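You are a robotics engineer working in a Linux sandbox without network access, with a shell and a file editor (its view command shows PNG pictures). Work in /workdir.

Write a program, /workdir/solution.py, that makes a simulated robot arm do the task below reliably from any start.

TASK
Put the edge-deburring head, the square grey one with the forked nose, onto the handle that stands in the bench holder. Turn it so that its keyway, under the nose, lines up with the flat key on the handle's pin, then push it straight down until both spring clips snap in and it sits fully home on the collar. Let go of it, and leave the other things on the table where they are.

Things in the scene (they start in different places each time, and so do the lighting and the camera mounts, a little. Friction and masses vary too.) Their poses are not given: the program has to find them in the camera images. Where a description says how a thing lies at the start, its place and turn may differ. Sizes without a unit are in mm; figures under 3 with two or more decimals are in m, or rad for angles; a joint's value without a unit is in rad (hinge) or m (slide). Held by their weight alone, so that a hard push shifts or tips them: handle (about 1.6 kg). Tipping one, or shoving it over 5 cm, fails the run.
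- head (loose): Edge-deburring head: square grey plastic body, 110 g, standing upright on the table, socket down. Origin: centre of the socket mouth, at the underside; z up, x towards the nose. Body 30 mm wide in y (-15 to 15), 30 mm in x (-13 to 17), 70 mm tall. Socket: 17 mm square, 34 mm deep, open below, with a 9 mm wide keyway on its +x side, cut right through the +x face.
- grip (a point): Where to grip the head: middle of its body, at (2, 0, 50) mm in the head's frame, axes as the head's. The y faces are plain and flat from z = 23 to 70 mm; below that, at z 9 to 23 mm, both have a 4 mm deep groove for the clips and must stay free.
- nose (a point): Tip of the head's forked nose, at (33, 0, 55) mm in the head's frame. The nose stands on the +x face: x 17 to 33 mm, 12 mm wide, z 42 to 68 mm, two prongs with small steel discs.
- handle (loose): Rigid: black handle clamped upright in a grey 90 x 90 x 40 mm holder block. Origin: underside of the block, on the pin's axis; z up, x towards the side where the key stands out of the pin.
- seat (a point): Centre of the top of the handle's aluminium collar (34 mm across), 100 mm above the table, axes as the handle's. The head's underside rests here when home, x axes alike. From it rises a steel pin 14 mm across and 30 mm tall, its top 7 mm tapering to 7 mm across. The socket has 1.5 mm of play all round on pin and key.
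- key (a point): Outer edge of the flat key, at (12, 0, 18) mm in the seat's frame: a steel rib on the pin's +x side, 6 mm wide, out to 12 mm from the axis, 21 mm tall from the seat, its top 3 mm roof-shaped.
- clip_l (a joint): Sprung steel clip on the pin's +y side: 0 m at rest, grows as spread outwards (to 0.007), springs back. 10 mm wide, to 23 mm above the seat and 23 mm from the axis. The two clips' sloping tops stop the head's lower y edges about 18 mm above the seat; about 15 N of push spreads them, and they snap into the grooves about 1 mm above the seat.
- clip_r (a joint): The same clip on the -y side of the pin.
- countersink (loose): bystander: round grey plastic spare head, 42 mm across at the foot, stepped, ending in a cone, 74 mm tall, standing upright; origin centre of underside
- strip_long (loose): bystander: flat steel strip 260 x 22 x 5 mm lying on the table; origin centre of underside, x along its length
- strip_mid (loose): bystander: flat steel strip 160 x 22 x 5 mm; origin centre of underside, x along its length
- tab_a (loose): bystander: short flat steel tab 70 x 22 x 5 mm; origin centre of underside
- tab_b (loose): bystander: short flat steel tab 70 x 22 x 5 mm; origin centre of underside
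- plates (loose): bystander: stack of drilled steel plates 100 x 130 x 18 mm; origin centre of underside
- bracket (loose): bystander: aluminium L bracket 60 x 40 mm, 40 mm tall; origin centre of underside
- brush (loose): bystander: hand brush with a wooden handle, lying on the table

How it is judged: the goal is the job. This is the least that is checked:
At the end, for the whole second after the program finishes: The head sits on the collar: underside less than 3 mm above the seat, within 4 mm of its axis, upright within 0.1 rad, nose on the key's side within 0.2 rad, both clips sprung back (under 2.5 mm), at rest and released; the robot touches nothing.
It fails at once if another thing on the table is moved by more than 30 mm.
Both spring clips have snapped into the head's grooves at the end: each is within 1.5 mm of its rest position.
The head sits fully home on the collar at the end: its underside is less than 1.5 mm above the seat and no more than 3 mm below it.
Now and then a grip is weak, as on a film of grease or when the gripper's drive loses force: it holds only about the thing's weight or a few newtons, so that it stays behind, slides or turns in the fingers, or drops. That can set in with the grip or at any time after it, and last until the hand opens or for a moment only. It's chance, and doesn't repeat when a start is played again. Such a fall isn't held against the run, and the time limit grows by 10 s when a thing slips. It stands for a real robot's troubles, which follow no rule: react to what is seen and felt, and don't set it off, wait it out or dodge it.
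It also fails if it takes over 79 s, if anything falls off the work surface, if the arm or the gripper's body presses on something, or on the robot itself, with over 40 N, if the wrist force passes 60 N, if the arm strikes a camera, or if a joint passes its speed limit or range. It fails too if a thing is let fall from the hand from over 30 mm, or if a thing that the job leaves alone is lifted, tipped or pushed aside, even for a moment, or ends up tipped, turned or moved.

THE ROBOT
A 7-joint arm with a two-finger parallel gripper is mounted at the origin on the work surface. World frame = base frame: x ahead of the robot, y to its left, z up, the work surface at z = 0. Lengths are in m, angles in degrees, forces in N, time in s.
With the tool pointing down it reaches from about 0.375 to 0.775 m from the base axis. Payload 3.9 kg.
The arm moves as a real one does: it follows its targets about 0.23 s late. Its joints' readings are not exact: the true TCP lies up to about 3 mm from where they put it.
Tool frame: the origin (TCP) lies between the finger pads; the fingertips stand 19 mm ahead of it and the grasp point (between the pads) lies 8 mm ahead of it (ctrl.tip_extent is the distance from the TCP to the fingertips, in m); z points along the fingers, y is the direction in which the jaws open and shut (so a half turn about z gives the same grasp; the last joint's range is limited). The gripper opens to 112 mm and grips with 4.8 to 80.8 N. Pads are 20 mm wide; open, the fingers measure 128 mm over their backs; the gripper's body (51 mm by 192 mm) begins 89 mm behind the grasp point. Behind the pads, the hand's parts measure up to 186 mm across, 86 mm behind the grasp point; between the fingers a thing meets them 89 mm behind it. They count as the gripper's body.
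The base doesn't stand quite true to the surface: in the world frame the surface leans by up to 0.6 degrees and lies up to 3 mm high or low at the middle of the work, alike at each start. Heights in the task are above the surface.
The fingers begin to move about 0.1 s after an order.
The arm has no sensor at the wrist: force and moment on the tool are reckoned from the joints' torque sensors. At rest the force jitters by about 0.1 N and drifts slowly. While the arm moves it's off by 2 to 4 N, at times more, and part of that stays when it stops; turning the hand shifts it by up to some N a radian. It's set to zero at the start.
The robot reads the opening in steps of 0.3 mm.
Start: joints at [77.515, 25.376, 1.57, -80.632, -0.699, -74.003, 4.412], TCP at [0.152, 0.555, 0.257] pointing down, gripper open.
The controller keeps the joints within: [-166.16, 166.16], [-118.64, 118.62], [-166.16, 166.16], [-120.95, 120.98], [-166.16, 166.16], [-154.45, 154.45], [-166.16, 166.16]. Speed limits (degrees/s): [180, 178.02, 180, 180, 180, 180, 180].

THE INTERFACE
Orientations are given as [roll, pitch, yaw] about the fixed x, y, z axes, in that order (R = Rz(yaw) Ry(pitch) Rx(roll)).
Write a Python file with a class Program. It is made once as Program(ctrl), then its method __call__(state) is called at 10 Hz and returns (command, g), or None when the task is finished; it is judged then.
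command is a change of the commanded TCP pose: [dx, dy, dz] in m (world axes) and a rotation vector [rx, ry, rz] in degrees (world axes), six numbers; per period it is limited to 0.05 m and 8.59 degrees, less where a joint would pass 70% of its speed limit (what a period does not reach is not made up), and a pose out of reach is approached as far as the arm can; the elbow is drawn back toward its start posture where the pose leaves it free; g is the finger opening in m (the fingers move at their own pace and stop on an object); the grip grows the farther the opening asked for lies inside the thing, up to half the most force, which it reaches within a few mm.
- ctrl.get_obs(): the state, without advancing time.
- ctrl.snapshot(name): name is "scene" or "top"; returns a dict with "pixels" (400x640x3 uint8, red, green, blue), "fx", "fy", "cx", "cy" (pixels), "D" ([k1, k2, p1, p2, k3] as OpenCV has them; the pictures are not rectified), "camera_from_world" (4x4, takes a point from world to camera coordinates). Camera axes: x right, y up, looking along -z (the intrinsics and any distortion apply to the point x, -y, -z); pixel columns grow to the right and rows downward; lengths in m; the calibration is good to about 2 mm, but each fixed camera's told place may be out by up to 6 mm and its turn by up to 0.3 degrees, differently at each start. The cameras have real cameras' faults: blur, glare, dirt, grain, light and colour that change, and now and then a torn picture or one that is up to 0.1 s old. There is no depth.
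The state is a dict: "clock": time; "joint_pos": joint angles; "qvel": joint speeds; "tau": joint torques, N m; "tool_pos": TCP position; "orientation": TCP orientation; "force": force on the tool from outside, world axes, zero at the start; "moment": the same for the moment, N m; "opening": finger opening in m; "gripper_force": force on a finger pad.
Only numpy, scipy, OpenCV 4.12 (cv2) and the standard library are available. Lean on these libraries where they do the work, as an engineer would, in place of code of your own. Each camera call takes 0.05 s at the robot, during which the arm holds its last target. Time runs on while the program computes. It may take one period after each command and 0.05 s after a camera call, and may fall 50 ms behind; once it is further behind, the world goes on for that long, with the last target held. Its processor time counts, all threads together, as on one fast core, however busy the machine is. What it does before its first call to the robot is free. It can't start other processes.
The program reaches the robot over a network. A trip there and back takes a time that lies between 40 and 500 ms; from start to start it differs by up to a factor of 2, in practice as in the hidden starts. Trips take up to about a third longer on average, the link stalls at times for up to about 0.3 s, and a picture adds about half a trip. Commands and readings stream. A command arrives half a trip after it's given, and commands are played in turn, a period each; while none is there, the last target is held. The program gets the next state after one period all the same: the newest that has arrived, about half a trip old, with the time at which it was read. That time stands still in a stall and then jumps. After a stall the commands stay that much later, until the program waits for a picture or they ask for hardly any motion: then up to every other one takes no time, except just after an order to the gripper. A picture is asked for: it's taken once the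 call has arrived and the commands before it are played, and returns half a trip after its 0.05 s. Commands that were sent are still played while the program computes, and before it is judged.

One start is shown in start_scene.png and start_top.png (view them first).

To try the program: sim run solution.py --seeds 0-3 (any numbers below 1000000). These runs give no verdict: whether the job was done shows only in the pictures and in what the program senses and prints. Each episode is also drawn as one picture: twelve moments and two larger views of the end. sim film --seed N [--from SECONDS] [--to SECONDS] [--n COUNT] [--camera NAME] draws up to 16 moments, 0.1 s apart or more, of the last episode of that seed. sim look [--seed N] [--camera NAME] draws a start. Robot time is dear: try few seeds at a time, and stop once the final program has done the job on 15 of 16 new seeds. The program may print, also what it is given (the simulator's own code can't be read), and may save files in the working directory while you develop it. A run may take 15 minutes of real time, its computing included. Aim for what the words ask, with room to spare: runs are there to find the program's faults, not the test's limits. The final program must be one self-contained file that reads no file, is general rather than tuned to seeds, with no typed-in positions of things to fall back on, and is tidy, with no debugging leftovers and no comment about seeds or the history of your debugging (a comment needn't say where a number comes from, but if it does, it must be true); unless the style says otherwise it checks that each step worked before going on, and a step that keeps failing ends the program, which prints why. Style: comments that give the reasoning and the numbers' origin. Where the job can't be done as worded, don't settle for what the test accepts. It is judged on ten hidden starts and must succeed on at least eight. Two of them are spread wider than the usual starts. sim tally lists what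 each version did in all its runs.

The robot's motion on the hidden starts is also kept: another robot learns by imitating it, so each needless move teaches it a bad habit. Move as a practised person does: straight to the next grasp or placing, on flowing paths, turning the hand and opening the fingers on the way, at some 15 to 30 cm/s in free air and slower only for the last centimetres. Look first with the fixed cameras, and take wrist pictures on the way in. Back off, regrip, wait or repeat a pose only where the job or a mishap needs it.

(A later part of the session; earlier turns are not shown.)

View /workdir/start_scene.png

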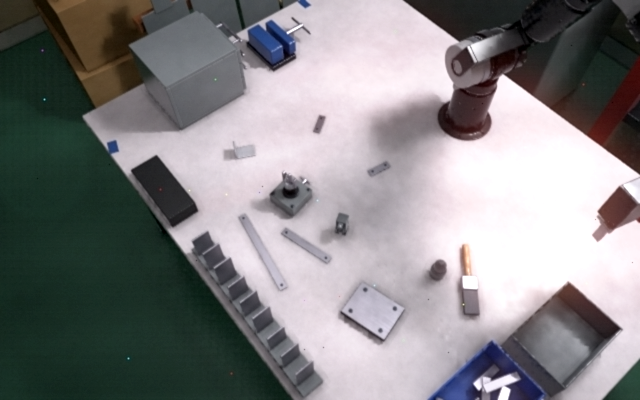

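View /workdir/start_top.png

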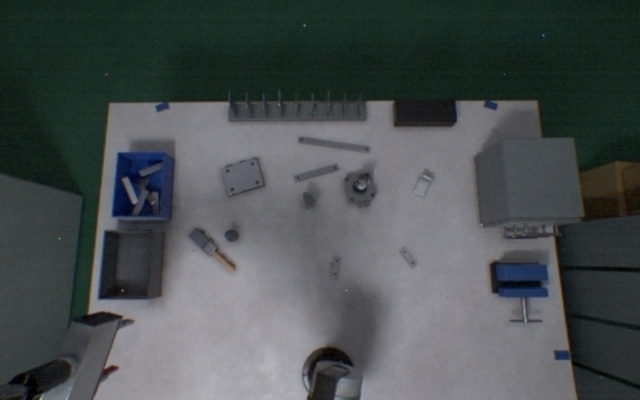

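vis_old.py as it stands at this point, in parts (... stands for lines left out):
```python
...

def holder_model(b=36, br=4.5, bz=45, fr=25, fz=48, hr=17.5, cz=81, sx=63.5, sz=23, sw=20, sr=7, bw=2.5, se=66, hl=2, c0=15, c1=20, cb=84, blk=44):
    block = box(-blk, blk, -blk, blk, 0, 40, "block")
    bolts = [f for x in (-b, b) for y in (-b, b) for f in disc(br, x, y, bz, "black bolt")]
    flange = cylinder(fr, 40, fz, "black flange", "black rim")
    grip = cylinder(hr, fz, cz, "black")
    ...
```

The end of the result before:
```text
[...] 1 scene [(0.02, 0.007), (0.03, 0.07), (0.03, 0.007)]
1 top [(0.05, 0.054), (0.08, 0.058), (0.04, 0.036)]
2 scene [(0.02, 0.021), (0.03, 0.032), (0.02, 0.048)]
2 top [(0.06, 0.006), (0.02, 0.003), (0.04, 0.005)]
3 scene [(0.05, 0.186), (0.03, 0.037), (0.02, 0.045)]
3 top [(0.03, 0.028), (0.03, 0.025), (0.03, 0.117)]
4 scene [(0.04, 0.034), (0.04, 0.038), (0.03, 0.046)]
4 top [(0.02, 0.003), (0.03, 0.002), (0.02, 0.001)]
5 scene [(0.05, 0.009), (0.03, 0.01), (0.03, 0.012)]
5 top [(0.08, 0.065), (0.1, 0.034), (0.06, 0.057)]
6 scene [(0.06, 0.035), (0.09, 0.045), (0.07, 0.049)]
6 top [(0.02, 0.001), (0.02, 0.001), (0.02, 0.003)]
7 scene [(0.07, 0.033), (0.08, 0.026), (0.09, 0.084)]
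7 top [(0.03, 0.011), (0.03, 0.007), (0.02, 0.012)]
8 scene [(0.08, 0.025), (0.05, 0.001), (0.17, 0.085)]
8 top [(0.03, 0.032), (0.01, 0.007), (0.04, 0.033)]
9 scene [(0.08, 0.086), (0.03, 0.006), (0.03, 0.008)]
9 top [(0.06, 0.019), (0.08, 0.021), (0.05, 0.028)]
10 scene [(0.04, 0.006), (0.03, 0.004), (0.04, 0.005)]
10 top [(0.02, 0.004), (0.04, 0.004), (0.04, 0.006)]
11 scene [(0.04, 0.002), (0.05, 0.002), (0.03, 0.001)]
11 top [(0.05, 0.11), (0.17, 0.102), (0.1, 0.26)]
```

```bash
cd /workdir; cat > solution.py <<'E'
"""Puts the edge-deburring head on the handle in the bench holder.

The head is some 12 pixels wide and the cameras' told poses are off by up to a centimetre, yet
the socket has 1.5 mm of play. So things are found by drawing solid models of them and fitting the
drawings to the pictures, to a fraction of a pixel. The gripper is fitted in the same way just
before the grasp and just before the insertion, which cancels the camera's error where it matters.
The last 30 mm are done by feel.

Lengths are in m (in mm inside the models) and angles in rad. Heights count from the table.
"""
import copy

import cv2
import numpy as np
from scipy import ndimage
from scipy.spatial.transform import Rotation

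cv2.setNumThreads(1)  # processor time counts for all threads together

MM = 1e-3
UP = np.array([0.0, 0.0, 1.0])

# From the task's description. TIP and KEY count from the seat.
SEAT, TIP, KEY = 100 * MM, 30 * MM, 21 * MM
HEAD_WIDTH = 30 * MM
GRASP_AHEAD = 8 * MM
# 4 mm above the suggested grip: the gripper's body, 86 mm higher, then clears the pin by 10 mm
# even where the head stands beside the holder.
GRIP = np.array([2, 0, 54]) * MM

CLEARANCE = 22 * MM  # of the open jaws, both sides together; small, to keep off the neighbours
SQUEEZE = 12 * MM    # gives the full grip, and empty jaws shut far enough to tell that they are
HOVER = TIP + 35 * MM  # from here the scene camera sees the held head clear of the pin
ATTEMPTS = 3


class Failed(Exception):
    """The job can't be finished."""


class Lost(Exception):
    """The head is not where the plan has it and must be looked for again."""


def table_height(p):
    """The table in the robot's readings: a plane through fingertip touches, alike at each start."""
    return 2.25 * MM - 0.0036 * (p[0] - 0.5) - 0.0014 * p[1]


def rot_z(angle):
    c, s = np.cos(angle), np.sin(angle)
    return np.array([[c, -s, 0], [s, c, 0], [0, 0, 1.0]])


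def rot_y(angle):
    c, s = np.cos(angle), np.sin(angle)
    return np.array([[c, 0, s], [0, 1.0, 0], [-s, 0, c]])


def wrap(angle):
    return (angle + np.pi) % (2 * np.pi) - np.pi


def bearing(v):
    return np.arctan2(v[1], v[0])


def grid(half, step):
    a = np.arange(-half, half + step / 2, step)
    x, y = np.meshgrid(a, a, indexing="ij")
    return np.dstack([x, y, 0 * x])


# ---------------------------------------------------------------------------------------------
# Solid models. Sizes that the task doesn't give were measured in the cameras' pictures.
# Each face has a label. Faces with the same label share one brightness, which is solved for in
# every fit, since the light changes; a label's first word gives a rough guess of it.

TONES = dict(table=1.0, shadow=0.75, grey=0.5, dark=0.3, black=0.15, steel=0.6)
LABELS = ["table", "shadow"]


def rectangle(x0, x1, y0, y1):
    return [(x0, y0), (x1, y0), (x1, y1), (x0, y1)]


def circle(radius, x=0, y=0, n=16):
    a = np.arange(n) * 2 * np.pi / n
    return np.c_[x + radius * np.cos(a), y + radius * np.sin(a)]


def prism(outline, z0, z1, top, sides, upper_outline=None):
    """Faces of a convex prism; the labels in `sides` are shared out evenly round it."""
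    n = len(outline)
    low, high = np.c_[outline, np.full(n, z0)], np.c_[upper_outline or outline, np.full(n, z1)]
    faces = [(high, top), (low[::-1], top + " under")]
    for i in range(n):
        j = (i + 1) % n
        faces.append((np.array([low[i], low[j], high[j], high[i]]), sides[i * len(sides) // n]))
    return faces


def box(x0, x1, y0, y1, z0, z1, top, sides=None):
    return prism(rectangle(x0, x1, y0, y1), z0, z1, top, sides or [top])


def four_sides(label):
    return [label + side for side in (" -y", " +x", " +y", " -x")]


def cylinder(radius, z0, z1, top, shades=1):
    return prism(circle(radius), z0, z1, top, [f"{top} side {i}" for i in range(shades)])


def disc(radius, x, y, z, label):
    return [(np.c_[circle(radius, x, y, 10), np.full(10, z)], label)]


def stack(axis, *items):
    """Parts, with the planes that separate them in between, in rising order along an axis."""
    return items[0] if len(items) == 1 else (axis, items[1], items[0], stack(axis, *items[2:]))


class Model:
    """Faces in a tree of separating planes, which gives their far-to-near order for any eye."""

    def __init__(self, tree, shadow_casters=()):
        self.points, self.faces = [], []
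        self.tree = self._index(tree)
        self.points = np.array(self.points) * MM
        corners = np.array([self.points[first:first + 3] for first, _, _ in self.faces])
        self.normals = np.cross(corners[:, 1] - corners[:, 0], corners[:, 2] - corners[:, 1])
        self.offsets = (self.normals * corners[:, 0]).sum(1)
        self.casters = [np.unique(np.vstack([face[0] for face in part]), axis=0) * MM
                        for part in shadow_casters]

    def _index(self, node):
        if isinstance(node, tuple):
            axis, value, below, above = node
            return "xyz".index(axis), value * MM, self._index(below), self._index(above)
        first = len(self.faces)
        for corners, label in node:
            if label not in LABELS:
                LABELS.append(label)
            start = len(self.points)
            self.faces.append((start, start + len(corners), LABELS.index(label)))
            self.points.extend(corners)
        return list(range(first, len(self.faces)))

    def visible(self, eye):
        facing = (self.normals @ eye > self.offsets).tolist()

        def walk(node):
            if isinstance(node, list):
                return [self.faces[i] for i in node if facing[i]]
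            axis, value, below, above = node
            far, near = (below, above) if eye[axis] > value else (above, below)
            return walk(far) + walk(near)
        return walk(self.tree)


def head_model():
    def socket_walls(half, z0, z1, right="grey -y", left="grey +y"):
        top, inner = "grey ledge", "dark socket"
        back = box(-13, -8.5, -half, half, z0, z1, top, [right, inner, left, "grey -x"])
        legs = (box(-8.5, 17, -half, -4.5, z0, z1, top, [right, "grey +x", inner, "grey -x"]),
                box(-8.5, 17, 4.5, half, z0, z1, top, [inner, "grey +x", left, "grey -x"]))
        return stack("x", back, -8.5, stack("y", legs[0], 0, legs[1]))

    body = stack("z", socket_walls(15, 0, 9), 9,
                 socket_walls(11, 9, 23, "dark groove", "dark groove"), 23,
                 socket_walls(15, 23, 34), 34,
                 box(-13, 17, -15, 15, 34, 70, "grey", four_sides("grey")))
    prong = [(17, -6), (27, -6), (31.2, -4.2), (33, 0), (31.2, 4.2), (27, 6), (17, 6)]
    lower = prism(prong, 42, 51, "grey prong", ["grey nose"])
    upper = prism(prong, 60, 68, "grey", ["grey nose"]) + disc(3, 26.5, 0, 68, "steel disc")
    return Model(stack("x", body, 17, stack("z", lower, 55, upper)),
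                 [box(-13, 17, -15, 15, 0, 70, "grey"), lower + upper])


def holder_model():
    block = box(-44.5, 44.5, -44.5, 44.5, 0, 40, "grey block", four_sides("grey block"))
    bolts = [f for x in (-36, 36) for y in (-36, 36) for f in disc(4.5, x, y, 45, "black bolt")]
    ring, handle = cylinder(25, 40, 48, "black ring"), cylinder(17.5, 48, 81, "black handle")
    collar = cylinder(17, 81, 100, "steel collar", 8)
    pin = cylinder(7, 100, 123, "steel pin") + cylinder(4.5, 123, 129, "steel tip")
    key = box(7, 12, -3, 3, 100, 120, "steel key")
    clips = [box(-5, 5, y, y + 5, 84, 123, f"steel clip {y}") for y in (-20, 15)]
    # The key itself is two pixels wide. The clamp's T-screw, on the opposite side, is what
    # tells the block's four sides apart. Its shaft is drawn as strips, for the highlight on it.
    bar = box(-66, -58, -21, 21, 19, 27, "steel bar")
    shaft = [f for i, (y0, y1) in enumerate(((-7, -2), (2, 7), (-2, 2)))
             for f in box(-66, -45, y0, y1, 21, 25 + i, f"steel screw {i}")]
    top = stack("y", clips[0], -15, stack("x", pin, 7, key), 15, clips[1])
    column = stack("z", block + bolts + ring + handle + collar, 100, top)
    return Model(stack("x", bar + shaft, -45, column), [block, handle + collar, pin, bar])


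def countersink_model():
    steps = [prism(circle(r), z0, z1, "grey", four_sides("grey"))
             for r, z0, z1 in ((21, 0, 28), (18.5, 28, 38), (15.5, 38, 56), (8, 56, 62))]
    return Model(sum(steps, []), steps)


def hand_model():
    """The gripper's case and the wrist. Origin at the grasp point, z from there to the wrist."""
    case = stack("z", box(-25, 25, -91.5, 91.5, 98, 101, "black plate"), 101,
                 box(-25, 25, -91.5, 91.5, 101, 198, "steel case", four_sides("steel case")))
    caps = [box(-25, 25, y, y + 4.5, 98, 198, "black cap", ["dark end", "black cap"] * 2)
            for y in (-96, 91.5)]
    wrist = cylinder(26, 198, 218, "steel flange", 4) + cylinder(24.5, 218, 288, "black wrist")
    return Model(stack("z", stack("y", caps[0], -91.5, case, 91.5, caps[1]), 198, wrist))


def finger_model():
    """The finger on the +y side. Origin on the pad's face, level with the grasp point."""
    blade = prism(rectangle(-10, 10, 3, 7.5), -11, 77, "steel finger",
                  ["steel inner", "steel edge", "steel back", "steel edge"],
                  rectangle(-16.5, 16.5, 3, 12))
    pad = box(-10.5, 10.5, 0, 3, -11, 42, "dark pad")
    slide = box(-17.5, 17.5, 3, 36, 77, 100, "dark slide")
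    return Model(stack("z", stack("y", pad, 3, blade), 77, slide))


class Rest:
    """A way for a thing to rest on the table, which leaves its spot and its yaw open."""

    def __init__(self, model, reach, tilt=None):
        self.model, self.reach = model, reach  # reach: the radius of a sphere round the thing
        self.tilt = np.eye(3) if tilt is None else tilt
        points = model.points @ self.tilt.T
        low, high = points.min(0), points.max(0)
        self.origin = np.zeros(3) if tilt is None else -np.r_[(low + high)[:2] / 2, low[2]]
        self.middle = min((high[2] - low[2]) / 2, 45 * MM) * UP

    def figure(self, spot, yaw):
        """A figure is a list of (model, position, rotation), in the order of painting."""
        return [(self.model, spot + rot_z(yaw) @ self.origin, rot_z(yaw) @ self.tilt)]


HEAD, HAND, FINGER = head_model(), hand_model(), finger_model()
HOLDER, COUNTERSINK = Rest(holder_model(), 0.1), Rest(countersink_model(), 0.052)
UPRIGHT = Rest(HEAD, 0.052)
# On its back; on its nose and lower front edge, which leans it by atan(16 / 42); on either side.
TOPPLED = [Rest(HEAD, 0.052, Rotation.from_euler(axis, angle, degrees=True).as_matrix())
           for axis, angle in (("y", -90), ("y", 69), ("x", 90), ("x", -90))]
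NOMINAL_TONES = np.array([TONES[label.split()[0]] for label in LABELS], np.float32)


def hand_figure(view, position, R, opening, head=()):
    near = 1 if (view.eye - position) @ R[:, 1] > 0 else -1
    far_finger, near_finger = [(FINGER, position + side * R[:, 1] * opening / 2, R * (side, side, 1))
                               for side in (-near, near)]
    return [far_finger, *head, near_finger, (HAND, position, R)]


# ---------------------------------------------------------------------------------------------
# Fitting drawings to pictures

class View:
    """One camera's picture as `tone`: brightness relative to the bare table's.

    Given `earlier`, a view from the same camera, what that one showed is the backdrop against
    which figures are drawn, so that bystanders behind the hand don't disturb a fit.
    """

    def __init__(self, shots, earlier=None):
        shot = shots[0]
        grey = np.median([s["pixels"].mean(axis=2, dtype=np.float32) for s in shots], axis=0)
        to_camera = np.diag([1.0, -1.0, -1.0]) @ shot["camera_from_world"][:3]
        self.R, self.t = to_camera[:, :3], to_camera[:, 3]
        self.eye = -self.R.T @ self.t
        self.focal = np.array([shot["fx"], shot["fy"]])
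        self.centre = np.array([shot["cx"], shot["cy"]])
        self.radial = np.asarray(shot["D"])[[0, 1, 4]]  # both lenses' p1 and p2 are zero
        if earlier is None:
            # A closing wider than the holder (about 45 pixels) wipes the things off the table.
            bare = cv2.morphologyEx(cv2.GaussianBlur(grey, (0, 0), 1.5), cv2.MORPH_CLOSE,
                                    np.ones((55, 55), np.uint8))
            self.table = np.maximum(cv2.blur(bare, (25, 25)), 2.0)
            self.shift, self.backdrop = np.zeros(2), np.ones_like(grey)
        else:
            lit = earlier.tone > 0.8
            self.table = earlier.table * np.median(grey[lit] / (earlier.table * earlier.tone)[lit])
            self.shift, self.backdrop = earlier.shift, earlier.tone
        self.tone = grey / self.table

    def project(self, points):
        # Written out because cv2.projectPoints also works out Jacobians, too slow for the fits.
        c = points @ self.R.T + self.t
        xy = c[..., :2] / c[..., 2:]
        r2 = (xy ** 2).sum(-1, keepdims=True)
        k1, k2, k3 = self.radial
        return xy * (1 + r2 * (k1 + r2 * (k2 + r2 * k3))) * self.focal + self.centre + self.shift

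    def without_backdrop(self, divide=False):
        """This view with a plain table as backdrop; `divide` leaves only what has changed."""
        view = copy.copy(self)
        view.backdrop = np.ones_like(self.tone)
        if divide:  # the 0.1 keeps the noise down where both are nearly black
            view.tone = np.minimum((self.tone + 0.1) / (self.backdrop + 0.1), 1.1)
        return view

    def erase(self, figure, light):
        """Paints a figure and its shadow over with the table round about."""
        patch = Patch(self, figure[0][1], 0.11, 1)
        mask = cv2.dilate((patch.paint(figure, light) > 0).astype(np.uint8), np.ones((5, 5)))
        columns, rows = patch.pixels[mask > 0].astype(int).T
        inside = (rows >= 0) & (rows < self.tone.shape[0]) & (columns >= 0) & (columns < self.tone.shape[1])
        self.tone[rows[inside], columns[inside]] = np.percentile(patch.raw[mask == 0], 60)


def detail(image):
    """Keeps edges and damps what varies slowly: soft shadows, glare, flicker bands."""
    return image - 0.8 * cv2.blur(image, (9, 9))


class Patch:
    """A square piece of a view round a point in the world, to compare drawings with."""

    BLUR = 0.8    # pixels, about what the pictures show
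    RIDGE = 0.03  # holds the tone of a barely visible face near its nominal one

    def __init__(self, view, centre, reach, fine=4):
        self.view, self.centre, self.fine = view, centre, fine  # fine: samples per pixel's side
        half = int(reach * view.focal[0] / np.linalg.norm(centre - view.eye)) + 3
        self.n = n = 2 * half + 1
        self.corner = np.round(view.project(centre)) - half
        self.pixels = (np.dstack(np.mgrid[:n, :n][::-1]) + self.corner).astype(np.float32)
        self.raw, self.backdrop = [
            cv2.remap(image, self.pixels, None, cv2.INTER_NEAREST, borderMode=cv2.BORDER_REPLICATE)
            for image in (view.tone, view.backdrop)]
        self.seen = detail(self.raw).ravel()
        cell = np.arange(n * fine) // fine
        self.cell = (cell[:, None] * n + cell).ravel()
        # Rival figures are scored with these same weights, which fade out towards the rim.
        radius = np.hypot(*np.mgrid[-1:1:n * 1j, -1:1:n * 1j]).ravel()
        self.focus = np.clip(2.4 * (1.05 - radius), 0.03, 1).astype(np.float32)
        self.contrast = np.cov(self.seen, aweights=self.focus) + 1e-5

    def paint(self, figure, light):
        """The figure's labels. `light` is a shadow's offset on the table per unit of height."""
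        labels = np.zeros((self.n * self.fine,) * 2, np.uint8)

        def raster(points):
            at = (self.view.project(points) - self.corner + 0.5) * self.fine - 0.5
            return np.round(at * 16).astype(np.int32)
        for model, position, R in figure if light is not None else ():
            for caster in model.casters:
                p = caster @ R.T + position
                shadow = cv2.convexHull(raster(p + p[:, 2:] * (light[0], light[1], -1)))
                cv2.fillConvexPoly(labels, shadow, 1, shift=4)
        for model, position, R in figure:
            corners = raster(model.points @ R.T + position)
            for first, end, label in model.visible(R.T @ (self.view.eye - position)):
                cv2.fillConvexPoly(labels, corners[first:end], label, shift=4)
        return labels

    def shade(self, labels, tones):
        table = np.zeros(256, np.float32)
        table[:len(tones)] = tones
        image = cv2.resize(cv2.LUT(labels, table), (self.n, self.n), interpolation=cv2.INTER_AREA)
        return cv2.GaussianBlur(image, (0, 0), self.BLUR)

    def layers(self, figure, light):
        """The labels in sight, and for each the share of every pixel that it covers."""
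        labels = self.paint(figure, light).ravel()
        present = np.bincount(labels, minlength=len(LABELS)) > 0
        present[:2] = True
        k = present.sum()
        cover = np.bincount(self.cell * k + (present.cumsum() - 1)[labels], minlength=self.n ** 2 * k)
        cover = cover.reshape(self.n, self.n, k).astype(np.float32) / self.fine ** 2
        cover = cv2.GaussianBlur(cover, (0, 0), self.BLUR)
        cover[..., :2] *= self.backdrop[..., None]
        return np.flatnonzero(present), cover

    def solve(self, figure, light=None):
        """Finds the faces' tones; returns the misfit, roughly the contrast's unexplained share.

        Pixels that fit badly (glints, neighbours, the arm in front) lose weight, as by Cauchy.
        """
        used, cover = self.layers(figure, light)
        near = np.clip(8 * cv2.GaussianBlur(cover[..., 2:].sum(2), (0, 0), 3), 0.1, 1).ravel()
        self.basis = detail(cover).reshape(-1, len(used))
        self.tones, self.weight = NOMINAL_TONES.copy(), near
        for _ in range(3):
            self.tones[used] = self.regress(self.seen, NOMINAL_TONES[used])
            self.error = self.seen - self.basis @ self.tones[used]
            self.noise = max(np.sqrt(np.average(self.error ** 2, weights=self.weight)), 0.008)
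            self.weight = near / (1 + (self.error / (2.5 * self.noise)) ** 2)
        return 0.15 * np.average(np.log1p(self.error ** 2 / (0.15 * self.contrast)), weights=self.focus)

    def regress(self, images, prior=0):
        weighted = self.basis.T * self.weight
        return np.linalg.solve(weighted @ self.basis + self.RIDGE * np.eye(len(weighted)),
                               weighted @ images + self.RIDGE * prior)

    def draw(self, figure, light):
        """The figure in the tones last solved for."""
        labels = self.paint(figure, light)
        ground, solid = self.tones[:2], np.r_[0, 0, self.tones[2:]]
        return detail(self.shade(labels, ground) * self.backdrop + self.shade(labels, solid)).ravel()

    def pixel_steps(self, offsets):
        steps = self.view.project(self.centre + offsets) - self.view.project(self.centre)
        return steps.astype(np.float32)

    def scanner(self, offsets):
        """A function that gives, for a figure, the contrast left unexplained at every offset."""
        at = self.pixels.reshape(1, -1, 2) + self.pixel_steps(offsets).reshape(-1, 1, 2)
        seen = cv2.remap(detail(self.view.tone), at, None, cv2.INTER_CUBIC, borderMode=cv2.BORDER_REPLICATE)
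        seen -= np.average(seen, 1, self.focus)[:, None]
        energy = (seen ** 2 @ self.focus).mean() + 1e-6

        def scan(figure, light=None):
            used, cover = self.layers(figure, light)
            basis = detail(cover).reshape(-1, len(used))
            basis -= np.average(basis, 0, self.focus)
            # Any multiple of the nominal contrast is free; departing from its pattern costs.
            pattern = (NOMINAL_TONES[used] - 1) / np.linalg.norm(NOMINAL_TONES[used] - 1)
            ridge = 0.501 * np.eye(len(used)) - 0.5 * np.outer(pattern, pattern)
            weighted = basis.T * self.focus
            b = weighted @ seen.T
            explained = (b * np.linalg.solve(weighted @ basis + ridge, b)).sum(0) * (pattern @ b > 0)
            return (1 - explained / energy).reshape(offsets.shape[:2])
        return scan

    def correlate(self, figures, offsets):
        """Normalised correlation with the figures' mean, in nominal tones, at every offset."""
        n, steps = self.n, self.pixel_steps(offsets)
        template = np.mean([self.shade(self.paint(f, None), NOMINAL_TONES) for f in figures], axis=0)
        template -= template.mean()
        margin = int(np.abs(steps).max()) + 2
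        size, middle = (n + 2 * margin,) * 2, tuple(self.corner + n // 2)
        image = cv2.getRectSubPix(self.view.tone, size, middle)
        covariance = cv2.matchTemplate(image, template, cv2.TM_CCORR) / n ** 2
        variance = cv2.blur(image ** 2, (n, n)) - cv2.blur(image, (n, n)) ** 2
        variance = np.maximum(variance[n // 2:-(n // 2), n // 2:-(n // 2)], 0)
        # The added variance keeps the table's faint mottling from scoring.
        score = covariance / template.std() / np.sqrt(variance + 0.05 ** 2)
        return cv2.remap(score, steps + margin, None, cv2.INTER_LINEAR)


def fit(patches, place, start, steps, prior, sigma, rounds=6):
    """Gauss-Newton fit of x, where place(x, i) is the figure and the light for patch i.

    The tones and the weights are solved anew in each round, which scipy's solvers don't allow
    for. `steps` are finite differences of about a third of a pixel. Returns x and the misfit.
    """
    x, steps = np.array(start, float), np.array(steps, float)
    stiffness = (steps / sigma) ** 2
    for _ in range(rounds):
        H, g = np.diag(stiffness), stiffness * (prior - x) / steps
        for i, patch in enumerate(patches):
            patch.solve(*place(x, i))
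            J = np.array([patch.draw(*place(x + d, i)) - patch.draw(*place(x - d, i))
                          for d in np.diag(steps)]).T / 2
            J -= patch.basis @ patch.regress(J)  # what a change of tones would do just as well
            # The blur makes about 8 pixels (4 pi BLUR^2) count as one reading.
            weighted = J.T * patch.weight / patch.noise ** 2 / 8
            H += weighted @ J
            g += weighted @ patch.error
        step = np.linalg.solve(H, g)
        x += np.clip(1.3 * step, -3, 3) * steps  # reweighted steps fall short, hence the 1.3
        if np.abs(step).max() < 0.1:
            break
    return x, np.mean([patch.solve(*place(x, i)) for i, patch in enumerate(patches)])


# ---------------------------------------------------------------------------------------------
# Finding things on the table. `views` is always the scene camera's, then the top camera's.
# `slack` is how far the two may disagree about a spot.

def likely_spots(views, rest, count, slack):
    """The best matches, whatever their yaw, in and a little beyond the arm's reach."""
    tile, step = 0.15, 3 * MM  # the perspective hardly changes within a tile
    offsets = grid(tile / 2, step)[:-1, :-1]
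    xs, ys = np.arange(0.3, 0.8, tile), np.arange(-0.45, 0.5, tile)

    def correlate(view, spot):
        figures = [rest.figure(spot, yaw) for yaw in np.arange(5) * 0.4 * np.pi]
        return Patch(view, spot + rest.middle, 0.9 * rest.reach, 2).correlate(figures, offsets)
    score = 0
    for view in views:
        s = np.block([[correlate(view, np.array([x, y, 0])) for y in ys] for x in xs])
        score = score + ndimage.maximum_filter(s, 2 * round(slack / step) + 1) + 0.1 * s
    peaks = np.argwhere(score == ndimage.maximum_filter(score, 15))
    peaks = peaks[np.argsort(-score[tuple(peaks.T)])[:count]]
    return [np.r_[peak * step + (xs[0], ys[0]) - tile / 2, 0] for peak in peaks]


def likely_yaws(views, rest, spot, light, turns, radius, slack):
    """The cost's dips over a full turn, best first, as (cost, yaw, spot in each view)."""
    step = 2 * MM
    offsets = grid(radius, step)
    scans = [Patch(view, spot + rest.middle, rest.reach, 2).scanner(offsets) for view in views]
    found = []
    for yaw in np.arange(turns) * 2 * np.pi / turns:
        costs = [scan(rest.figure(spot, yaw), light) for scan in scans]
        total = sum(ndimage.minimum_filter(c, 2 * round(slack / step) + 1) for c in costs)
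        best = np.unravel_index(total.argmin(), total.shape)
        near = np.abs(offsets - offsets[best]).max(2) <= slack + step / 2
        found.append((total[best], yaw, [spot + offsets[near][c[near].argmin()] for c in costs]))
    dips = [f for i, f in enumerate(found) if f[0] <= min(found[i - 1][0], found[(i + 1) % turns][0])]
    return sorted(dips, key=lambda f: f[0])


def patches_at(views, rest, spots, fine=4):
    return [Patch(view, spot + rest.middle, rest.reach, fine) for view, spot in zip(views, spots)]


class Sighting:
    """A thing fitted in both views: one yaw, one shadow, and a spot in each view."""

    def __init__(self, patches, rest, yaw, spots, light, light_sigma, slack):
        def spot(x, i):
            return np.r_[x[:2] + (0.5 - i) * x[3:5], 0]
        start = np.r_[np.mean(spots, axis=0)[:2], yaw, (spots[0] - spots[1])[:2], light]
        x, self.misfit = fit(patches, lambda x, i: (rest.figure(spot(x, i), x[2]), x[5:]), start,
                             steps=[MM, MM, 0.04, 2 * MM, 2 * MM, 0.04, 0.04],
                             prior=start * (1, 1, 1, 0, 0, 1, 1),
                             sigma=[0.02, 0.02, 1, slack, slack, light_sigma, light_sigma], rounds=5)
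        self.rest, self.spots, self.yaw, self.light = rest, [spot(x, 0), spot(x, 1)], wrap(x[2]), x[5:]
        self.position = np.r_[x[:2], 0]


def find_holder(views):
    """The holder, and whether it is sure. Shifts both views so that they agree on its spot."""
    spot = likely_spots(views, HOLDER, 1, 6 * MM)[0]
    _, yaw, spots = likely_yaws(views, HOLDER, spot, None, 36, 20 * MM, 12 * MM)[0]
    rough, patches = patches_at(views, HOLDER, spots, 2), patches_at(views, HOLDER, spots)

    def misfit(patches, spots, yaw, light):
        return sum(p.solve(HOLDER.figure(s, yaw), light) for p, s in zip(patches, spots))
    light = min(np.vstack([circle(0.4, n=8), circle(0.8)]), key=lambda l: misfit(rough, spots, yaw, l))
    first = Sighting(patches, HOLDER, yaw, spots, light, 0.5, 0.03)
    quarters = sorted((misfit(patches, first.spots, yaw, first.light), yaw)
                      for yaw in first.yaw + np.arange(4) * np.pi / 2)
    holder = Sighting(patches, HOLDER, quarters[0][1], first.spots, first.light, 0.5, 0.03)
    for view, spot in zip(views, holder.spots):
        view.shift = view.project(spot + HOLDER.middle) - view.project(holder.position + HOLDER.middle)
    # Good fits leave a misfit of 0.07 to 0.12, and the wrong sides fit at least 5 % worse.
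    return holder, holder.misfit < 0.16 and quarters[1][0] > 1.04 * quarters[0][0]


def head_guesses(views, holder, rests, count):
    """For each likely spot and way of resting, best first: (likely yaws, rest, light)."""
    guesses = []
    for spot in likely_spots(views, rests[-1], count, 3 * MM):
        if np.linalg.norm(spot - holder.position) > 0.055:
            # The shadows fan out as from a lamp some 2 m up.
            light = holder.light + (spot - holder.position)[:2] / 2.0
            guesses += [(likely_yaws(views, rest, spot, light, 24, 14 * MM, 2 * MM), rest, light)
                        for rest in rests]
    return sorted(guesses, key=lambda guess: guess[0][0][0])


def best_sighting(patches, dips, rest, light):
    return min((Sighting(patches, rest, yaw, spots, light, 0.1, 3 * MM) for _, yaw, spots in dips),
               key=lambda s: s.misfit)


def find_head(views, holder):
    """The upright head, its look-alike the countersink, and whether the head is sure."""
    pairs = []
    for dips, _, light in head_guesses(views, holder, [UPRIGHT], 8)[:3]:
        patches = patches_at(views, UPRIGHT, dips[0][2])
        head = best_sighting(patches, dips[:3], UPRIGHT, light)
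        pairs.append((head, Sighting(patches, COUNTERSINK, 0, head.spots, light, 0.1, 3 * MM)))
    head, rival = min(pairs, key=lambda p: p[0].misfit ** 2 / p[1].misfit)
    countersink = min((p[1] for p in pairs if p[0] is not head), key=lambda s: s.misfit)
    # On the true head the head's model leaves about two thirds of the countersink's misfit.
    return head, countersink, head.misfit < min(0.85 * rival.misfit, 0.14)


def find_fallen_head(views, holder):
    """The head, resting in any way, as the one new thing on the table; None if there is none."""
    views = [view.without_backdrop(divide=True) for view in views]
    guesses = head_guesses(views, holder, [UPRIGHT] + TOPPLED, 3)
    if not guesses:
        return None
    spots = guesses[0][0][0][2]
    patches = patches_at(views, UPRIGHT, spots)
    head = min((best_sighting(patches, dips[:2], rest, light) for dips, rest, light in guesses[:5]
                if np.linalg.norm(dips[0][2][0] - spots[0]) < 0.03), key=lambda s: s.misfit)
    return head if head.misfit < 0.16 else None


# ---------------------------------------------------------------------------------------------
# Measuring near the hand, with the scene camera alone: the arm blocks the top camera's view.

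def camera_bias(view, position, R, opening):
    """Where the camera sees the hand, less where the robot reads it; and the fit's misfit."""
    offsets = grid(18 * MM, 3 * MM)
    rough = Patch(view, position + 0.12 * R[:, 2], 0.12, 2)
    start = offsets.reshape(-1, 3)[rough.scanner(offsets)(hand_figure(view, position, R, opening)).argmin()]
    x, misfit = fit([Patch(view, rough.centre + start, 0.115)],
                    lambda x, _: (hand_figure(view, position + np.r_[x, 0], R, opening), None),
                    start[:2], steps=[MM, MM], prior=start[:2], sigma=0.02)
    return np.r_[x, 0], misfit


def head_in_hand(view, position, R, grip):
    """How the held head has moved about the grasp point: its shift in the hand, and its pitch.

    From one camera a slide downwards looks much like a shift towards the camera. The grasp is
    good to about a millimetre, so a slide is believed only if it is large and fits clearly better.
    """
    def place(x, _):
        turn = rot_y(x[3])
        head = (HEAD, position + R @ (x[:3] - turn @ grip), R @ turn)
        return hand_figure(view, position, R, HEAD_WIDTH, [head]), None
    patch = Patch(view, position - 0.03 * R[:, 2], 0.06)
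    steps, rest = [MM, MM, MM, 0.03], np.zeros(4)
    firm, firm_misfit = fit([patch], place, rest, steps, rest, [1.2 * MM, 1.5 * MM, 0.2 * MM, 0.002])
    starts = [np.array([0, 0, -slide, pitch]) for slide in np.arange(0, 25, 6) * MM
              for pitch in (-0.5, -0.25, 0, 0.25, 0.5)]
    start = min(starts, key=lambda x: patch.solve(*place(x, 0)))
    loose, loose_misfit = fit([patch], place, start, steps, rest, [1.2 * MM, 1.5 * MM, 0.02, 0.3])
    slipped = loose_misfit < 0.85 * firm_misfit and (abs(loose[2]) > 5 * MM or abs(loose[3]) > 0.12)
    x = loose if slipped else firm
    return x[:3], x[3]


def holder_spot(view, holder):
    """The holder's spot measured afresh, in case it was nudged."""
    patch = Patch(view.without_backdrop(), holder.position + HOLDER.middle, HOLDER.reach)
    x, _ = fit([patch], lambda x, _: (HOLDER.figure(np.r_[x, 0], holder.yaw), holder.light),
               holder.position[:2], steps=[MM, MM], prior=holder.position[:2], sigma=0.02)
    return np.r_[x, 0]


def height_on_pin(view, holder, position, R, opening):
    """The head's height above the seat, to about 3 mm; None if it isn't on the pin."""
    patch = Patch(view, holder.position + (SEAT + 45 * MM) * UP, 0.05)

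    def misfit(head):
        return patch.solve(hand_figure(view, position, R, opening, head))
    least, height = min((misfit(UPRIGHT.figure(holder.position + (SEAT + h) * UP, holder.yaw)), h)
                        for h in np.arange(-2, 24, 2) * MM)
    return height if least < 0.85 * misfit([]) else None


# ---------------------------------------------------------------------------------------------
# Motion. A pose is (x, y, z, yaw, tilt): the grasp point, and the hand turned about the vertical
# and then leant about the jaws' axis.

SIDEWAYS, VERTICAL = np.array([1, 1, 0, 1, 1]), np.array([0, 0, 1, 0, 0])
CRUISE = 0.22  # the grasp point's least height for crossing the table: far above the pin
MAX_TWIST = np.radians(155)  # the last joint's range, less a margin


def hand_axes(pose):
    return rot_z(pose[3]) @ rot_y(pose[4])


def tcp_position(pose):
    return pose[:3] + table_height(pose) * UP + GRASP_AHEAD * hand_axes(pose)[:, 2]


def read_hand(state):
    """The grasp point and the hand's axes (z towards the wrist) as the robot reads them."""
    R = Rotation.from_euler("xyz", state["orientation"], degrees=True).as_matrix() * (1, -1, -1)
    p = state["tool_pos"] - GRASP_AHEAD * R[:, 2]
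    return p - table_height(p) * UP, R


def twist(yaw, place):
    """The last joint's angle, but for its sign, for a hand at this yaw over this place."""
    return wrap(yaw - bearing(place))


def travel_time(move):
    """Some 25 cm/s; and an eased turn peaks at 1.5 times its mean rate, with 86 deg/s allowed."""
    return max(0.5 + np.linalg.norm(move[:2]) / 0.25, 1.5 * np.linalg.norm(move[3:]) / np.radians(80))


def ease(t):
    t = np.clip(t, 0, 1)
    return t * t * (3 - 2 * t)


class Program:
    """The job is one generator, which yields a command per period."""

    def __init__(self, ctrl):
        self.ctrl = ctrl
        self.steps = self.job()

    def __call__(self, state):
        self.state = state
        try:
            return next(self.steps, None)
        except Failed as why:
            print("Giving up:", why)
            return None

    def job(self):
        self.pose = np.r_[read_hand(self.state)[0], np.radians(self.state["orientation"][2]), 0]
        self.parked, self.opening, self.bias = self.pose, self.state["opening"], None
        head = self.survey()
        for _ in range(ATTEMPTS + 1):
            try:
                seated = False
                if head is not None:  # None: it has dropped onto the pin
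                    if head.rest is not UPRIGHT:
                        head = yield from self.stand_up(head)
                    yield from self.pick(head)
                    yield from self.carry()
                    seated = yield from self.mount()
                yield from self.finish(seated)
                print("The head is home.")
                return
            except Lost as why:
                print("Mishap:", why)
                head = yield from self.search()
        raise Failed("the head keeps getting lost")

    # ----- moving

    def command(self, pose):
        shift = tcp_position(pose) - tcp_position(self.pose)
        turn = Rotation.from_matrix(hand_axes(pose) @ hand_axes(self.pose).T).as_rotvec(degrees=True)
        self.pose = pose
        return np.r_[shift, turn], self.opening

    def hold(self, periods):
        for _ in range(periods):
            yield self.command(self.pose)

    def glide(self, *strokes, holding=False):
        """Plays eased strokes (move, start time, duration); their overlap rounds the corners."""
        origin = self.pose
        end = max(start + duration for _, start, duration in strokes)
        for t in np.arange(1, np.ceil(10 * end - 1e-6) + 1) / 10:
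            if holding:
                self.check_grip()
            yield self.command(origin + sum(move * ease((t - start) / duration)
                                            for move, start, duration in strokes))

    def travel(self, goal, holding=False):
        """Up if the hand is low, across, and down, in one sweep."""
        move = goal - self.pose
        rise = max(self.pose[2], goal[2], CRUISE) - self.pose[2]
        # By 0.45 s the hand is halfway up, and then sets off gently: it has cleared the 74 mm
        # countersink within 2 cm of travel, and the pin within 5.
        start = 0.45 if rise > 0.02 else 0.0
        duration = max(travel_time(move), 1.0)
        strokes = [(move * SIDEWAYS, start, duration), (rise * VERTICAL, 0, 1.0)]
        if move[2] < rise - MM:
            # Past the holder, which is taller than all else, the hand stays high for longer.
            way = np.linspace(self.pose[:2], goal[:2], 30)
            early = 0.4 if np.linalg.norm(way - self.holder.position[:2], axis=1).min() < 0.08 else 1.0
            strokes.append(((move[2] - rise) * VERTICAL, start + max(duration - early, 0.4), 1.2))
        yield from self.glide(*strokes, holding=holding)

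    def close_on(self, width):
        yield from self.hold(2)  # the arm is 0.23 s behind its targets
        self.width, self.opening = width, width - SQUEEZE
        for _ in range(25):
            yield from self.hold(1)
            self.check_grip()
            if self.state["opening"] < width + 3 * MM and self.state["gripper_force"] > 2:
                return
        raise Lost("the jaws didn't close on the head's flats")

    def check_grip(self):
        if self.state["opening"] < self.width - SQUEEZE / 2:
            raise Lost("the jaws are empty")

    def release(self):
        """Takes the push off, opens, and draws the fingers back clear of the head."""
        self.opening = self.width + CLEARANCE
        yield self.command(np.r_[read_hand(self.state)[0], self.pose[3:]])
        yield from self.hold(2)
        yield from self.glide((np.r_[0.07 * hand_axes(self.pose)[:, 2], 0, 0], 0, 0.8))
        if self.state["opening"] < self.width + 3 * MM:
            yield from self.hold(8)  # the readings are late; a stall can make them later
            if self.state["opening"] < self.width + 3 * MM:
                raise Failed("the jaws don't open")

    # ----- looking

    def snapshot(self, camera):
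        shot = self.ctrl.snapshot(camera)
        self.state = self.ctrl.get_obs()
        return shot

    def survey(self):
        """Finds the holder and the head; more pictures are taken only while either is unsure."""
        shots = {"scene": [], "top": []}
        for _ in range(ATTEMPTS):
            for camera in shots:
                shots[camera].append(self.snapshot(camera))
            self.views = [View(s) for s in shots.values()]
            self.holder, holder_sure = find_holder(self.views)
            head, self.countersink, head_sure = find_head(self.views, self.holder)
            if holder_sure and head_sure:
                break
        if max(head.misfit, self.holder.misfit) > 0.2:
            raise Failed("the head or the holder can't be made out in the pictures")
        for view, spot in zip(self.views, head.spots):
            view.erase(UPRIGHT.figure(spot, head.yaw), head.light)
        return head

    def look(self):
        """A scene picture of the hand at rest. Updates the camera's bias.

        Returns the view, and the hand's position as that camera sees it, and its axes.
        """
        for periods in (5, 2, 2):
            yield from self.hold(periods)
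            view = View([self.snapshot("scene")], self.views[0])
            position, R = read_hand(self.state)
            bias, misfit = camera_bias(view, position, R, self.state["opening"])
            # A picture may be 0.1 s old, so the hand must have arrived. Over the whole table the
            # bias varies by a few mm; a larger jump is a bad picture or a bad fit.
            arrived = np.linalg.norm(position - self.pose[:3]) < 3.5 * MM
            steady = self.bias is None or np.linalg.norm(bias - self.bias) < 8 * MM
            if arrived and steady and misfit < 0.2:
                self.bias = bias
                break
        if self.bias is None:
            raise Failed("the gripper can't be made out in the scene picture")
        return view, position + self.bias, R

    def search(self):
        """Finds a lost head: on the pin (None), or else with the arm out of the cameras' way."""
        self.opening = HEAD_WIDTH + CLEARANCE
        if np.linalg.norm(self.pose[:2] - self.holder.position[:2]) < 0.03:
            yield from self.glide(((CRUISE + 0.02 - self.pose[2]) * VERTICAL, 0.2, 0.8))
            view, position, R = yield from self.look()
            if height_on_pin(view, self.holder, position, R, self.state["opening"]) is not None:
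                return None
        yield from self.travel(self.parked)
        for _ in range(ATTEMPTS):
            yield from self.hold(3)
            views = [View([self.snapshot(camera)], earlier)
                     for camera, earlier in zip(("scene", "top"), self.views)]
            head = find_fallen_head(views, self.holder)
            if head is not None:
                return head
        raise Failed("the head is nowhere to be seen on the table")

    # ----- the steps

    def grasp(self, seen_at, yaw, tilt, width):
        """Grasps at a point as the scene camera has it, looking at the hand on the way in."""
        self.opening = width + CLEARANCE
        goal = np.r_[seen_at, yaw, tilt]
        # 42 mm back, the fingertips are still 15 mm above the head.
        yield from self.travel(goal + np.r_[0.042 * hand_axes(goal)[:, 2], 0, 0])
        yield from self.look()
        move = goal - np.r_[self.bias, 0, 0] - self.pose
        along = np.r_[-0.042 * hand_axes(goal)[:, 2], 0, 0]
        yield from self.glide((move - along, 0, 0.4), (along, 0, 0.7))
        yield from self.close_on(width)

    def pick(self, head):
        """Of the two grasps, half a turn apart, takes the one with less turning in all."""
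        def yaws(flip):
            twists = [twist(thing.yaw + flip, thing.position) for thing in (head, self.holder)]
            first, second = np.add(twists, [bearing(head.position), bearing(self.holder.position)])
            excess = max(0, np.abs(twists).max() - MAX_TWIST)
            return abs(first - self.pose[3]) + abs(second - first) + 100 * excess, flip, first, second
        _, self.flip, yaw, self.mount_yaw = min(yaws(0), yaws(np.pi))
        yield from self.grasp(head.spots[0] + rot_z(head.yaw) @ GRIP, yaw, 0, HEAD_WIDTH)
        self.grip = np.r_[GRIP[:2], read_hand(self.state)[0][2]]

    def carry(self):
        hover = self.holder.position - self.bias + (SEAT + HOVER) * UP
        yield from self.travel(np.r_[hover + rot_z(self.holder.yaw) @ self.grip, self.mount_yaw, 0],
                               holding=True)

    def aim(self):
        """The pose that puts the head home, from a picture of the head held over the pin."""
        for _ in range(ATTEMPTS):
            view, position, R = yield from self.look()
            self.check_grip()
            R = R @ rot_z(self.flip)  # x towards the nose
            shift, pitch = head_in_hand(view, position, R, self.grip)
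            lean = pitch + self.pose[4] * np.cos(self.flip)
            if abs(lean) < 0.07:  # the play allows 3 mm over the pin's 30
                break
            print("Mishap: the head has turned in the fingers")
            yield from self.glide((np.array([0, 0, 0, 0, -lean * np.cos(self.flip)]), 0, 0.8), holding=True)
        spot = holder_spot(view, self.holder)
        moved = np.linalg.norm(spot - self.holder.position) > 2 * MM
        self.holder.position = spot if moved else (spot + self.holder.position) / 2
        socket = R @ (shift - rot_y(pitch) @ self.grip)
        home = np.r_[self.holder.position - self.bias + SEAT * UP - socket, self.pose[3:]]
        return home, abs(shift[2]) < MM

    def mount(self):
        """Gets the head onto the pin and pushes; returns whether it was felt to bottom out."""
        for _ in range(ATTEMPTS):
            home, as_gripped = yield from self.aim()
            move = home + (TIP - MM) * VERTICAL - self.pose
            yield from self.glide((move * SIDEWAYS, 0, 0.5), (move * VERTICAL, 0, 0.9), holding=True)
            stopped, height = yield from self.push(home[2], as_gripped)
            if height < KEY - 3 * MM:
                return stopped
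            print(f"Mishap: the head stops {height / MM:.0f} mm above the seat")
            yield self.command(np.r_[read_hand(self.state)[0], self.pose[3:]])
            yield from self.glide(((HOVER - height) * VERTICAL, 0, 0.8), holding=True)
        raise Failed("the head doesn't go over the pin and its key")

    def push(self, home_z, trusted):
        """Pushes down by feel; returns whether it met a hard stop, and at what height.

        Measured on this arm: a blocked hand presses with about 8 N for each mm that its target
        is ahead, and an order shows in the readings after 0.6 s. So wherever the head might be
        blocked the target leads the last reading by at most 5 mm, which stays short of 60 N.
        If its height is `trusted`, nothing hard lies between the key's top and the seat.
        """
        zero = self.state["force"]  # turning the hand has shifted the zero by up to 12 N
        for _ in range(150):
            self.check_grip()
            height = read_hand(self.state)[0][2] - home_z
            if height > TIP + 4 * MM:
                zero = (zero + self.state["force"]) / 2
            force = self.state["force"] - zero
            # The clips give way at about 17 N, 12 mm above the seat; nothing should bear sooner.
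            if force[2] > (12 if height > KEY + 2 * MM else 30 if height > 8 * MM else 22):
                return True, height
            # A weak grip lets the head slide up; here the fingertips are still above the clips.
            if height < -12 * MM:
                break
            trusted = trusted and not (force[2] > 8 and height > 16 * MM)
            floor = height - np.interp(height, [1 * MM, 5 * MM], [3.5 * MM, 5 * MM])
            if trusted and height < KEY - 1.5 * MM:
                floor = min(floor, -2.5 * MM)
            pose = self.pose.copy()
            pose[2] = np.clip(home_z + floor, pose[2] - 1.4 * MM, pose[2])
            # Give way sideways, as some 6 N at the pin would tip the holder. Below 2.5 N it is
            # the sensing's own error; the gain is a quarter of the arm's 1/8 mm per N, for the delay.
            side = np.linalg.norm(force[:2])
            if side > 2.5:
                pose[:2] += force[:2] / side * min(0.03 * (side - 2.5), 0.3) * MM
            yield self.command(pose)
        return False, height

    def finish(self, seated):
        """Lets go and checks. A head not both felt and seen to be home gets a fresh grip and push."""
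        for attempt in range(ATTEMPTS + 1):
            if self.opening < HEAD_WIDTH:
                yield from self.release()
            view, position, R = yield from self.look()
            height = height_on_pin(view, self.holder, position, R, self.state["opening"])
            if height is None:
                raise Lost("the head is not on the pin")
            if seated and height < 7 * MM:  # the clips would hold it at 12 mm or more
                return
            if attempt < ATTEMPTS:
                print("Mishap: the head is on the pin, but not known to be home")
                home = self.holder.position - self.bias + SEAT * UP + rot_z(self.holder.yaw) @ GRIP
                move = np.r_[home + height * UP, self.mount_yaw, 0] - self.pose
                yield from self.glide((move * SIDEWAYS, 0, 0.6), (move * VERTICAL, 0.1, 0.9))
                yield from self.close_on(HEAD_WIDTH)
                seated, _ = yield from self.push(home[2], trusted=False)
        raise Failed("the head can't be pushed home")

    # ----- a head that has fallen over

    def has_room(self, pose, opening):
        """Whether the hand can come in along its axis to this pose, past the two tall things."""
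        posts = ((self.holder, 0.055, 0.045), (self.holder, 0.024, SEAT + TIP), (self.countersink, 0.021, 0.074))
        points = np.vstack([np.c_[circle(radius, *thing.position[:2]), np.full(16, z)]
                            for thing, radius, top in posts for z in np.linspace(0.02, top, 6)])
        x, y, z = ((points - pose[:3]) @ hand_axes(pose)).T
        body = (abs(x) < 0.033) & (abs(y) < 0.104) & (z > 0.078)
        fingers = (abs(x) < 0.018) & (abs(y) < opening / 2 + 0.014) & (z > -0.015)
        # The wrist joint is about 0.33 m up the hand's axis, and must stay within the arm's reach.
        wrist = np.linalg.norm((pose[:3] + 0.33 * hand_axes(pose)[:, 2])[:2])
        return not (body | fingers).any() and 0.36 < wrist < 0.775

    def clear_spots(self, near):
        """Spots of bare table in the middle of the arm's reach, nearest first."""
        spots = (grid(0.2, 0.02) + (0.52, 0.05, 0)).reshape(-1, 3)
        spots = spots[np.abs(np.linalg.norm(spots, axis=1) - 0.53) < 0.09]
        bare = np.ones(len(spots), bool)
        for view in self.views:
            at = view.project(spots[:, None] + grid(0.036, 0.004).reshape(-1, 3)).astype(np.float32)
            tones = cv2.remap(cv2.GaussianBlur(view.tone, (0, 0), 1), at, None, cv2.INTER_LINEAR)
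            bare &= np.ptp(tones, axis=1) < 0.15
        return sorted(spots[bare], key=lambda spot: np.linalg.norm(spot - near))

    def stand_up(self, head):
        """Grasps a lying head with the hand leant one way, and stands it up leant the other way."""
        (_, origin, R), = head.rest.figure(head.spots[0], head.yaw)
        heading, lean = bearing(R[:, 2]), np.arccos(R[2, 2])
        # On its side the head offers its back and its nose's tip, 46 mm apart, in place of its flats.
        on_side = abs(R[2, 1]) > 0.5
        point, width = (np.array([10, 0, 55]) * MM, 46 * MM) if on_side else (GRIP, HEAD_WIDTH)
        seen_at = origin + R @ point
        seen_at[2] = max(seen_at[2], 21 * MM)  # the lowest fingertip then clears a 5 mm strip
        point = R.T @ (seen_at - origin)
        sign = 1 if abs(twist(heading, seen_at)) < np.pi / 2 else -1  # -1: the hand's x points back
        yaw = bearing(seen_at) + twist(heading + (sign < 0) * np.pi, seen_at)
        tilts = [tilt for tilt in lean - np.radians([55, 65, 45, 75, 35])
                 if self.has_room(np.r_[seen_at, yaw, sign * tilt], width + CLEARANCE)]
        if not tilts:
            raise Failed("the head lies where the hand can't get at it")

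        # It is set down with the hand leant across the arm's plane, where the wrist is most free.
        options = []
        for spot in self.clear_spots(seen_at):
            for turn in (np.pi / 2, -np.pi / 2):
                R_down = rot_z(bearing(spot) + turn - yaw) @ rot_z(heading) @ rot_y(-lean) @ rot_z(-heading) @ R
                goal = np.r_[spot + R_down @ point, bearing(spot) + turn, sign * (tilts[0] - lean)]
                if self.has_room(goal, width + CLEARANCE):
                    options.append((travel_time(goal - np.r_[seen_at, yaw, sign * tilts[0]]), spot, goal, R_down))
        if not options:
            raise Failed("there is no clear spot to stand the head on")
        _, spot, goal, R_down = min(options, key=lambda option: option[0])

        yield from self.grasp(seen_at, yaw, sign * tilts[0], width)
        yield from self.travel(goal - np.r_[self.bias, 0, 0] + 6 * MM * VERTICAL, holding=True)
        yield from self.hold(6)
        zero = self.state["force"][2]
        while self.state["force"][2] - zero < 4 and self.pose[2] > goal[2] - 4 * MM:
            yield self.command(self.pose - 0.4 * MM * VERTICAL)
        yield from self.release()
        head.rest, head.position, head.spots, head.yaw = UPRIGHT, spot, [spot, spot], bearing(R_down[:, 0])
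        return head
E
cat > dev_tail.py <<'E'


import pickle as _pk, time as _tm, builtins as _b
np.set_printoptions(suppress=True, precision=2, linewidth=200)
_P = [None]
def print(*a): _b.print('%.1f' % _P[0].state['clock'], *a)
def _fmt(r):
    if isinstance(r, Sighting): return f"<{r.position[:2]*1e3} yaw {np.degrees(r.yaw):.1f} d {(r.spots[0]-r.spots[1])[:2]*1e3} m {r.misfit:.3f} rest {([UPRIGHT,HOLDER,COUNTERSINK]+TOPPLED).index(r.rest)}>"
    if isinstance(r, tuple): return ' '.join(map(_fmt, r))
    if isinstance(r, np.ndarray): return str(r * 1e3)
    if isinstance(r, float): return '%.3f' % r
    return str(r)
def _spy(n):
    f = globals()[n]
    def g(*a):
        r = f(*a); print(n, _fmt(r)); return r
    globals()[n] = g
for _n in 'find_holder find_head find_fallen_head camera_bias head_in_hand height_on_pin'.split(): _spy(_n)
_Base = Program
class _Ctrl:
    def __init__(s, c, shots): s.c, s.shots, s.tip_extent = c, shots, c.tip_extent
    def get_obs(s): return s.c.get_obs()
    def snapshot(s, n):
        p = s.c.snapshot(n); s.shots.append((n, p, s.c.get_obs())); return p
class Program(_Base):
    def __init__(s, ctrl):
        s._shots, s._log, s.tag, s._homes = [], [], '', []; _P[0] = s
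        s._name = 'data/s_%d.pkl' % (_tm.time() * 1e6)
        super().__init__(_Ctrl(ctrl, s._shots))
    def push(s, z, trusted):
        s.tag = 'push'; s._homes.append(np.r_[s.pose[:2], z]); f0 = s.state['force']; t = s.state['clock']
        r = yield from super().push(z, trusted)
        s.tag = ''
        print('push', r[0], (read_hand(s.state)[0] - s._homes[-1]) * 1e3, s.state['force'] - f0, 'took %.1f' % (s.state['clock'] - t))
        return r
    def __call__(s, st):
        r = super().__call__(st)
        s._log.append((st, s.pose.copy(), s.tag, s.opening, len(s._homes)))
        if r is None:
            weak = [round(l[0]['clock'], 1) for l in s._log if 0.028 < l[0]['opening'] < .0305 and l[3] < .02 and l[0]['gripper_force'] < 30]
            print(s._name, 'weak', weak[:1], weak[-1:], len(weak))
            _pk.dump((s._log, s._shots, dict(homes=s._homes, grip=getattr(s,'grip',0), flip=getattr(s,'flip',0))), open(s._name, 'wb'))
        return r
E
cat > t5.py <<'E'
from util import *
import time
from solution import *
for k,d in enumerate(load()):
    t=time.process_time()
    V=[View(d[n][:1]) for n in('scene','top')]
    H,a=find_holder(V);h,c,b=find_head(V,H)
    print(k,H.position*1e3,round(np.degrees(H.yaw),1),round(H.misfit,3),a,h.position*1e3,round(np.degrees(h.yaw),1),round(h.misfit,3),b,c.position*1e3,round(time.process_time()-t,2))
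E
export OPENBLAS_NUM_THREADS=1; python3 t5.py
```

```text
0 [ 483.94 -200.88    0.  ] 9.1 0.091 True [589.31 198.88   0.  ] -80.5 0.061 True [516.87 102.88   0.  ] 3.8
1 [505.68 -67.52   0.  ] 11.8 0.086 True [468.07 372.86   0.  ] 91.9 0.069 True [477.35  90.55   0.  ] 2.67
2 [ 562.06 -264.18    0.  ] 30.7 0.071 True [526.43 326.09   0.  ] 142.3 0.066 True [450.03  91.67   0.  ] 3.34
3 [609.5  -86.43   0.  ] 11.9 0.079 True [590.37 156.35   0.  ] 105.8 0.091 True [512.77 118.74   0.  ] 3.08
4 [483.13 -35.32   0.  ] 43.8 0.092 False [580.8  283.75   0.  ] 82.1 0.091 True [464.96 103.26   0.  ] 2.76
5 [634.38 -68.08   0.  ] 23.0 0.113 True [528.   -20.77   0.  ] 32.9 0.063 True [522.22 255.27   0.  ] 3.21
6 [525.87 -74.81   0.  ] 18.9 0.094 True [537.31  47.21   0.  ] 120.3 0.054 True [480.05 337.43   0.  ] 2.74
7 [ 588.98 -225.84    0.  ] 17.3 0.075 True [520.72 363.66   0.  ] -49.8 0.066 True [451.92  93.15   0.  ] 2.87
8 [555.63 -64.39   0.  ] 38.5 0.084 True [478.25  73.35   0.  ] -24.8 0.06 True [452.35 238.01   0.  ] 2.63
9 [ 662.99 -141.79    0.  ] 37.2 0.081 True [553.54  80.16   0.  ] -129.8 0.053 True [469.6  279.75   0.  ] 2.06
10 [671.24 -77.49   0.  ] 13.8 0.087 True [529.88 216.08   0.  ] -114.5 0.059 True [456.58  96.97   0.  ] 2.35
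11 [ 404.24 -278.76    0.  ] 10.2 0.077 True [571.38 108.43   0.  ] 32.0 0.047 True [499.53 280.42   0.  ] 2.94
```

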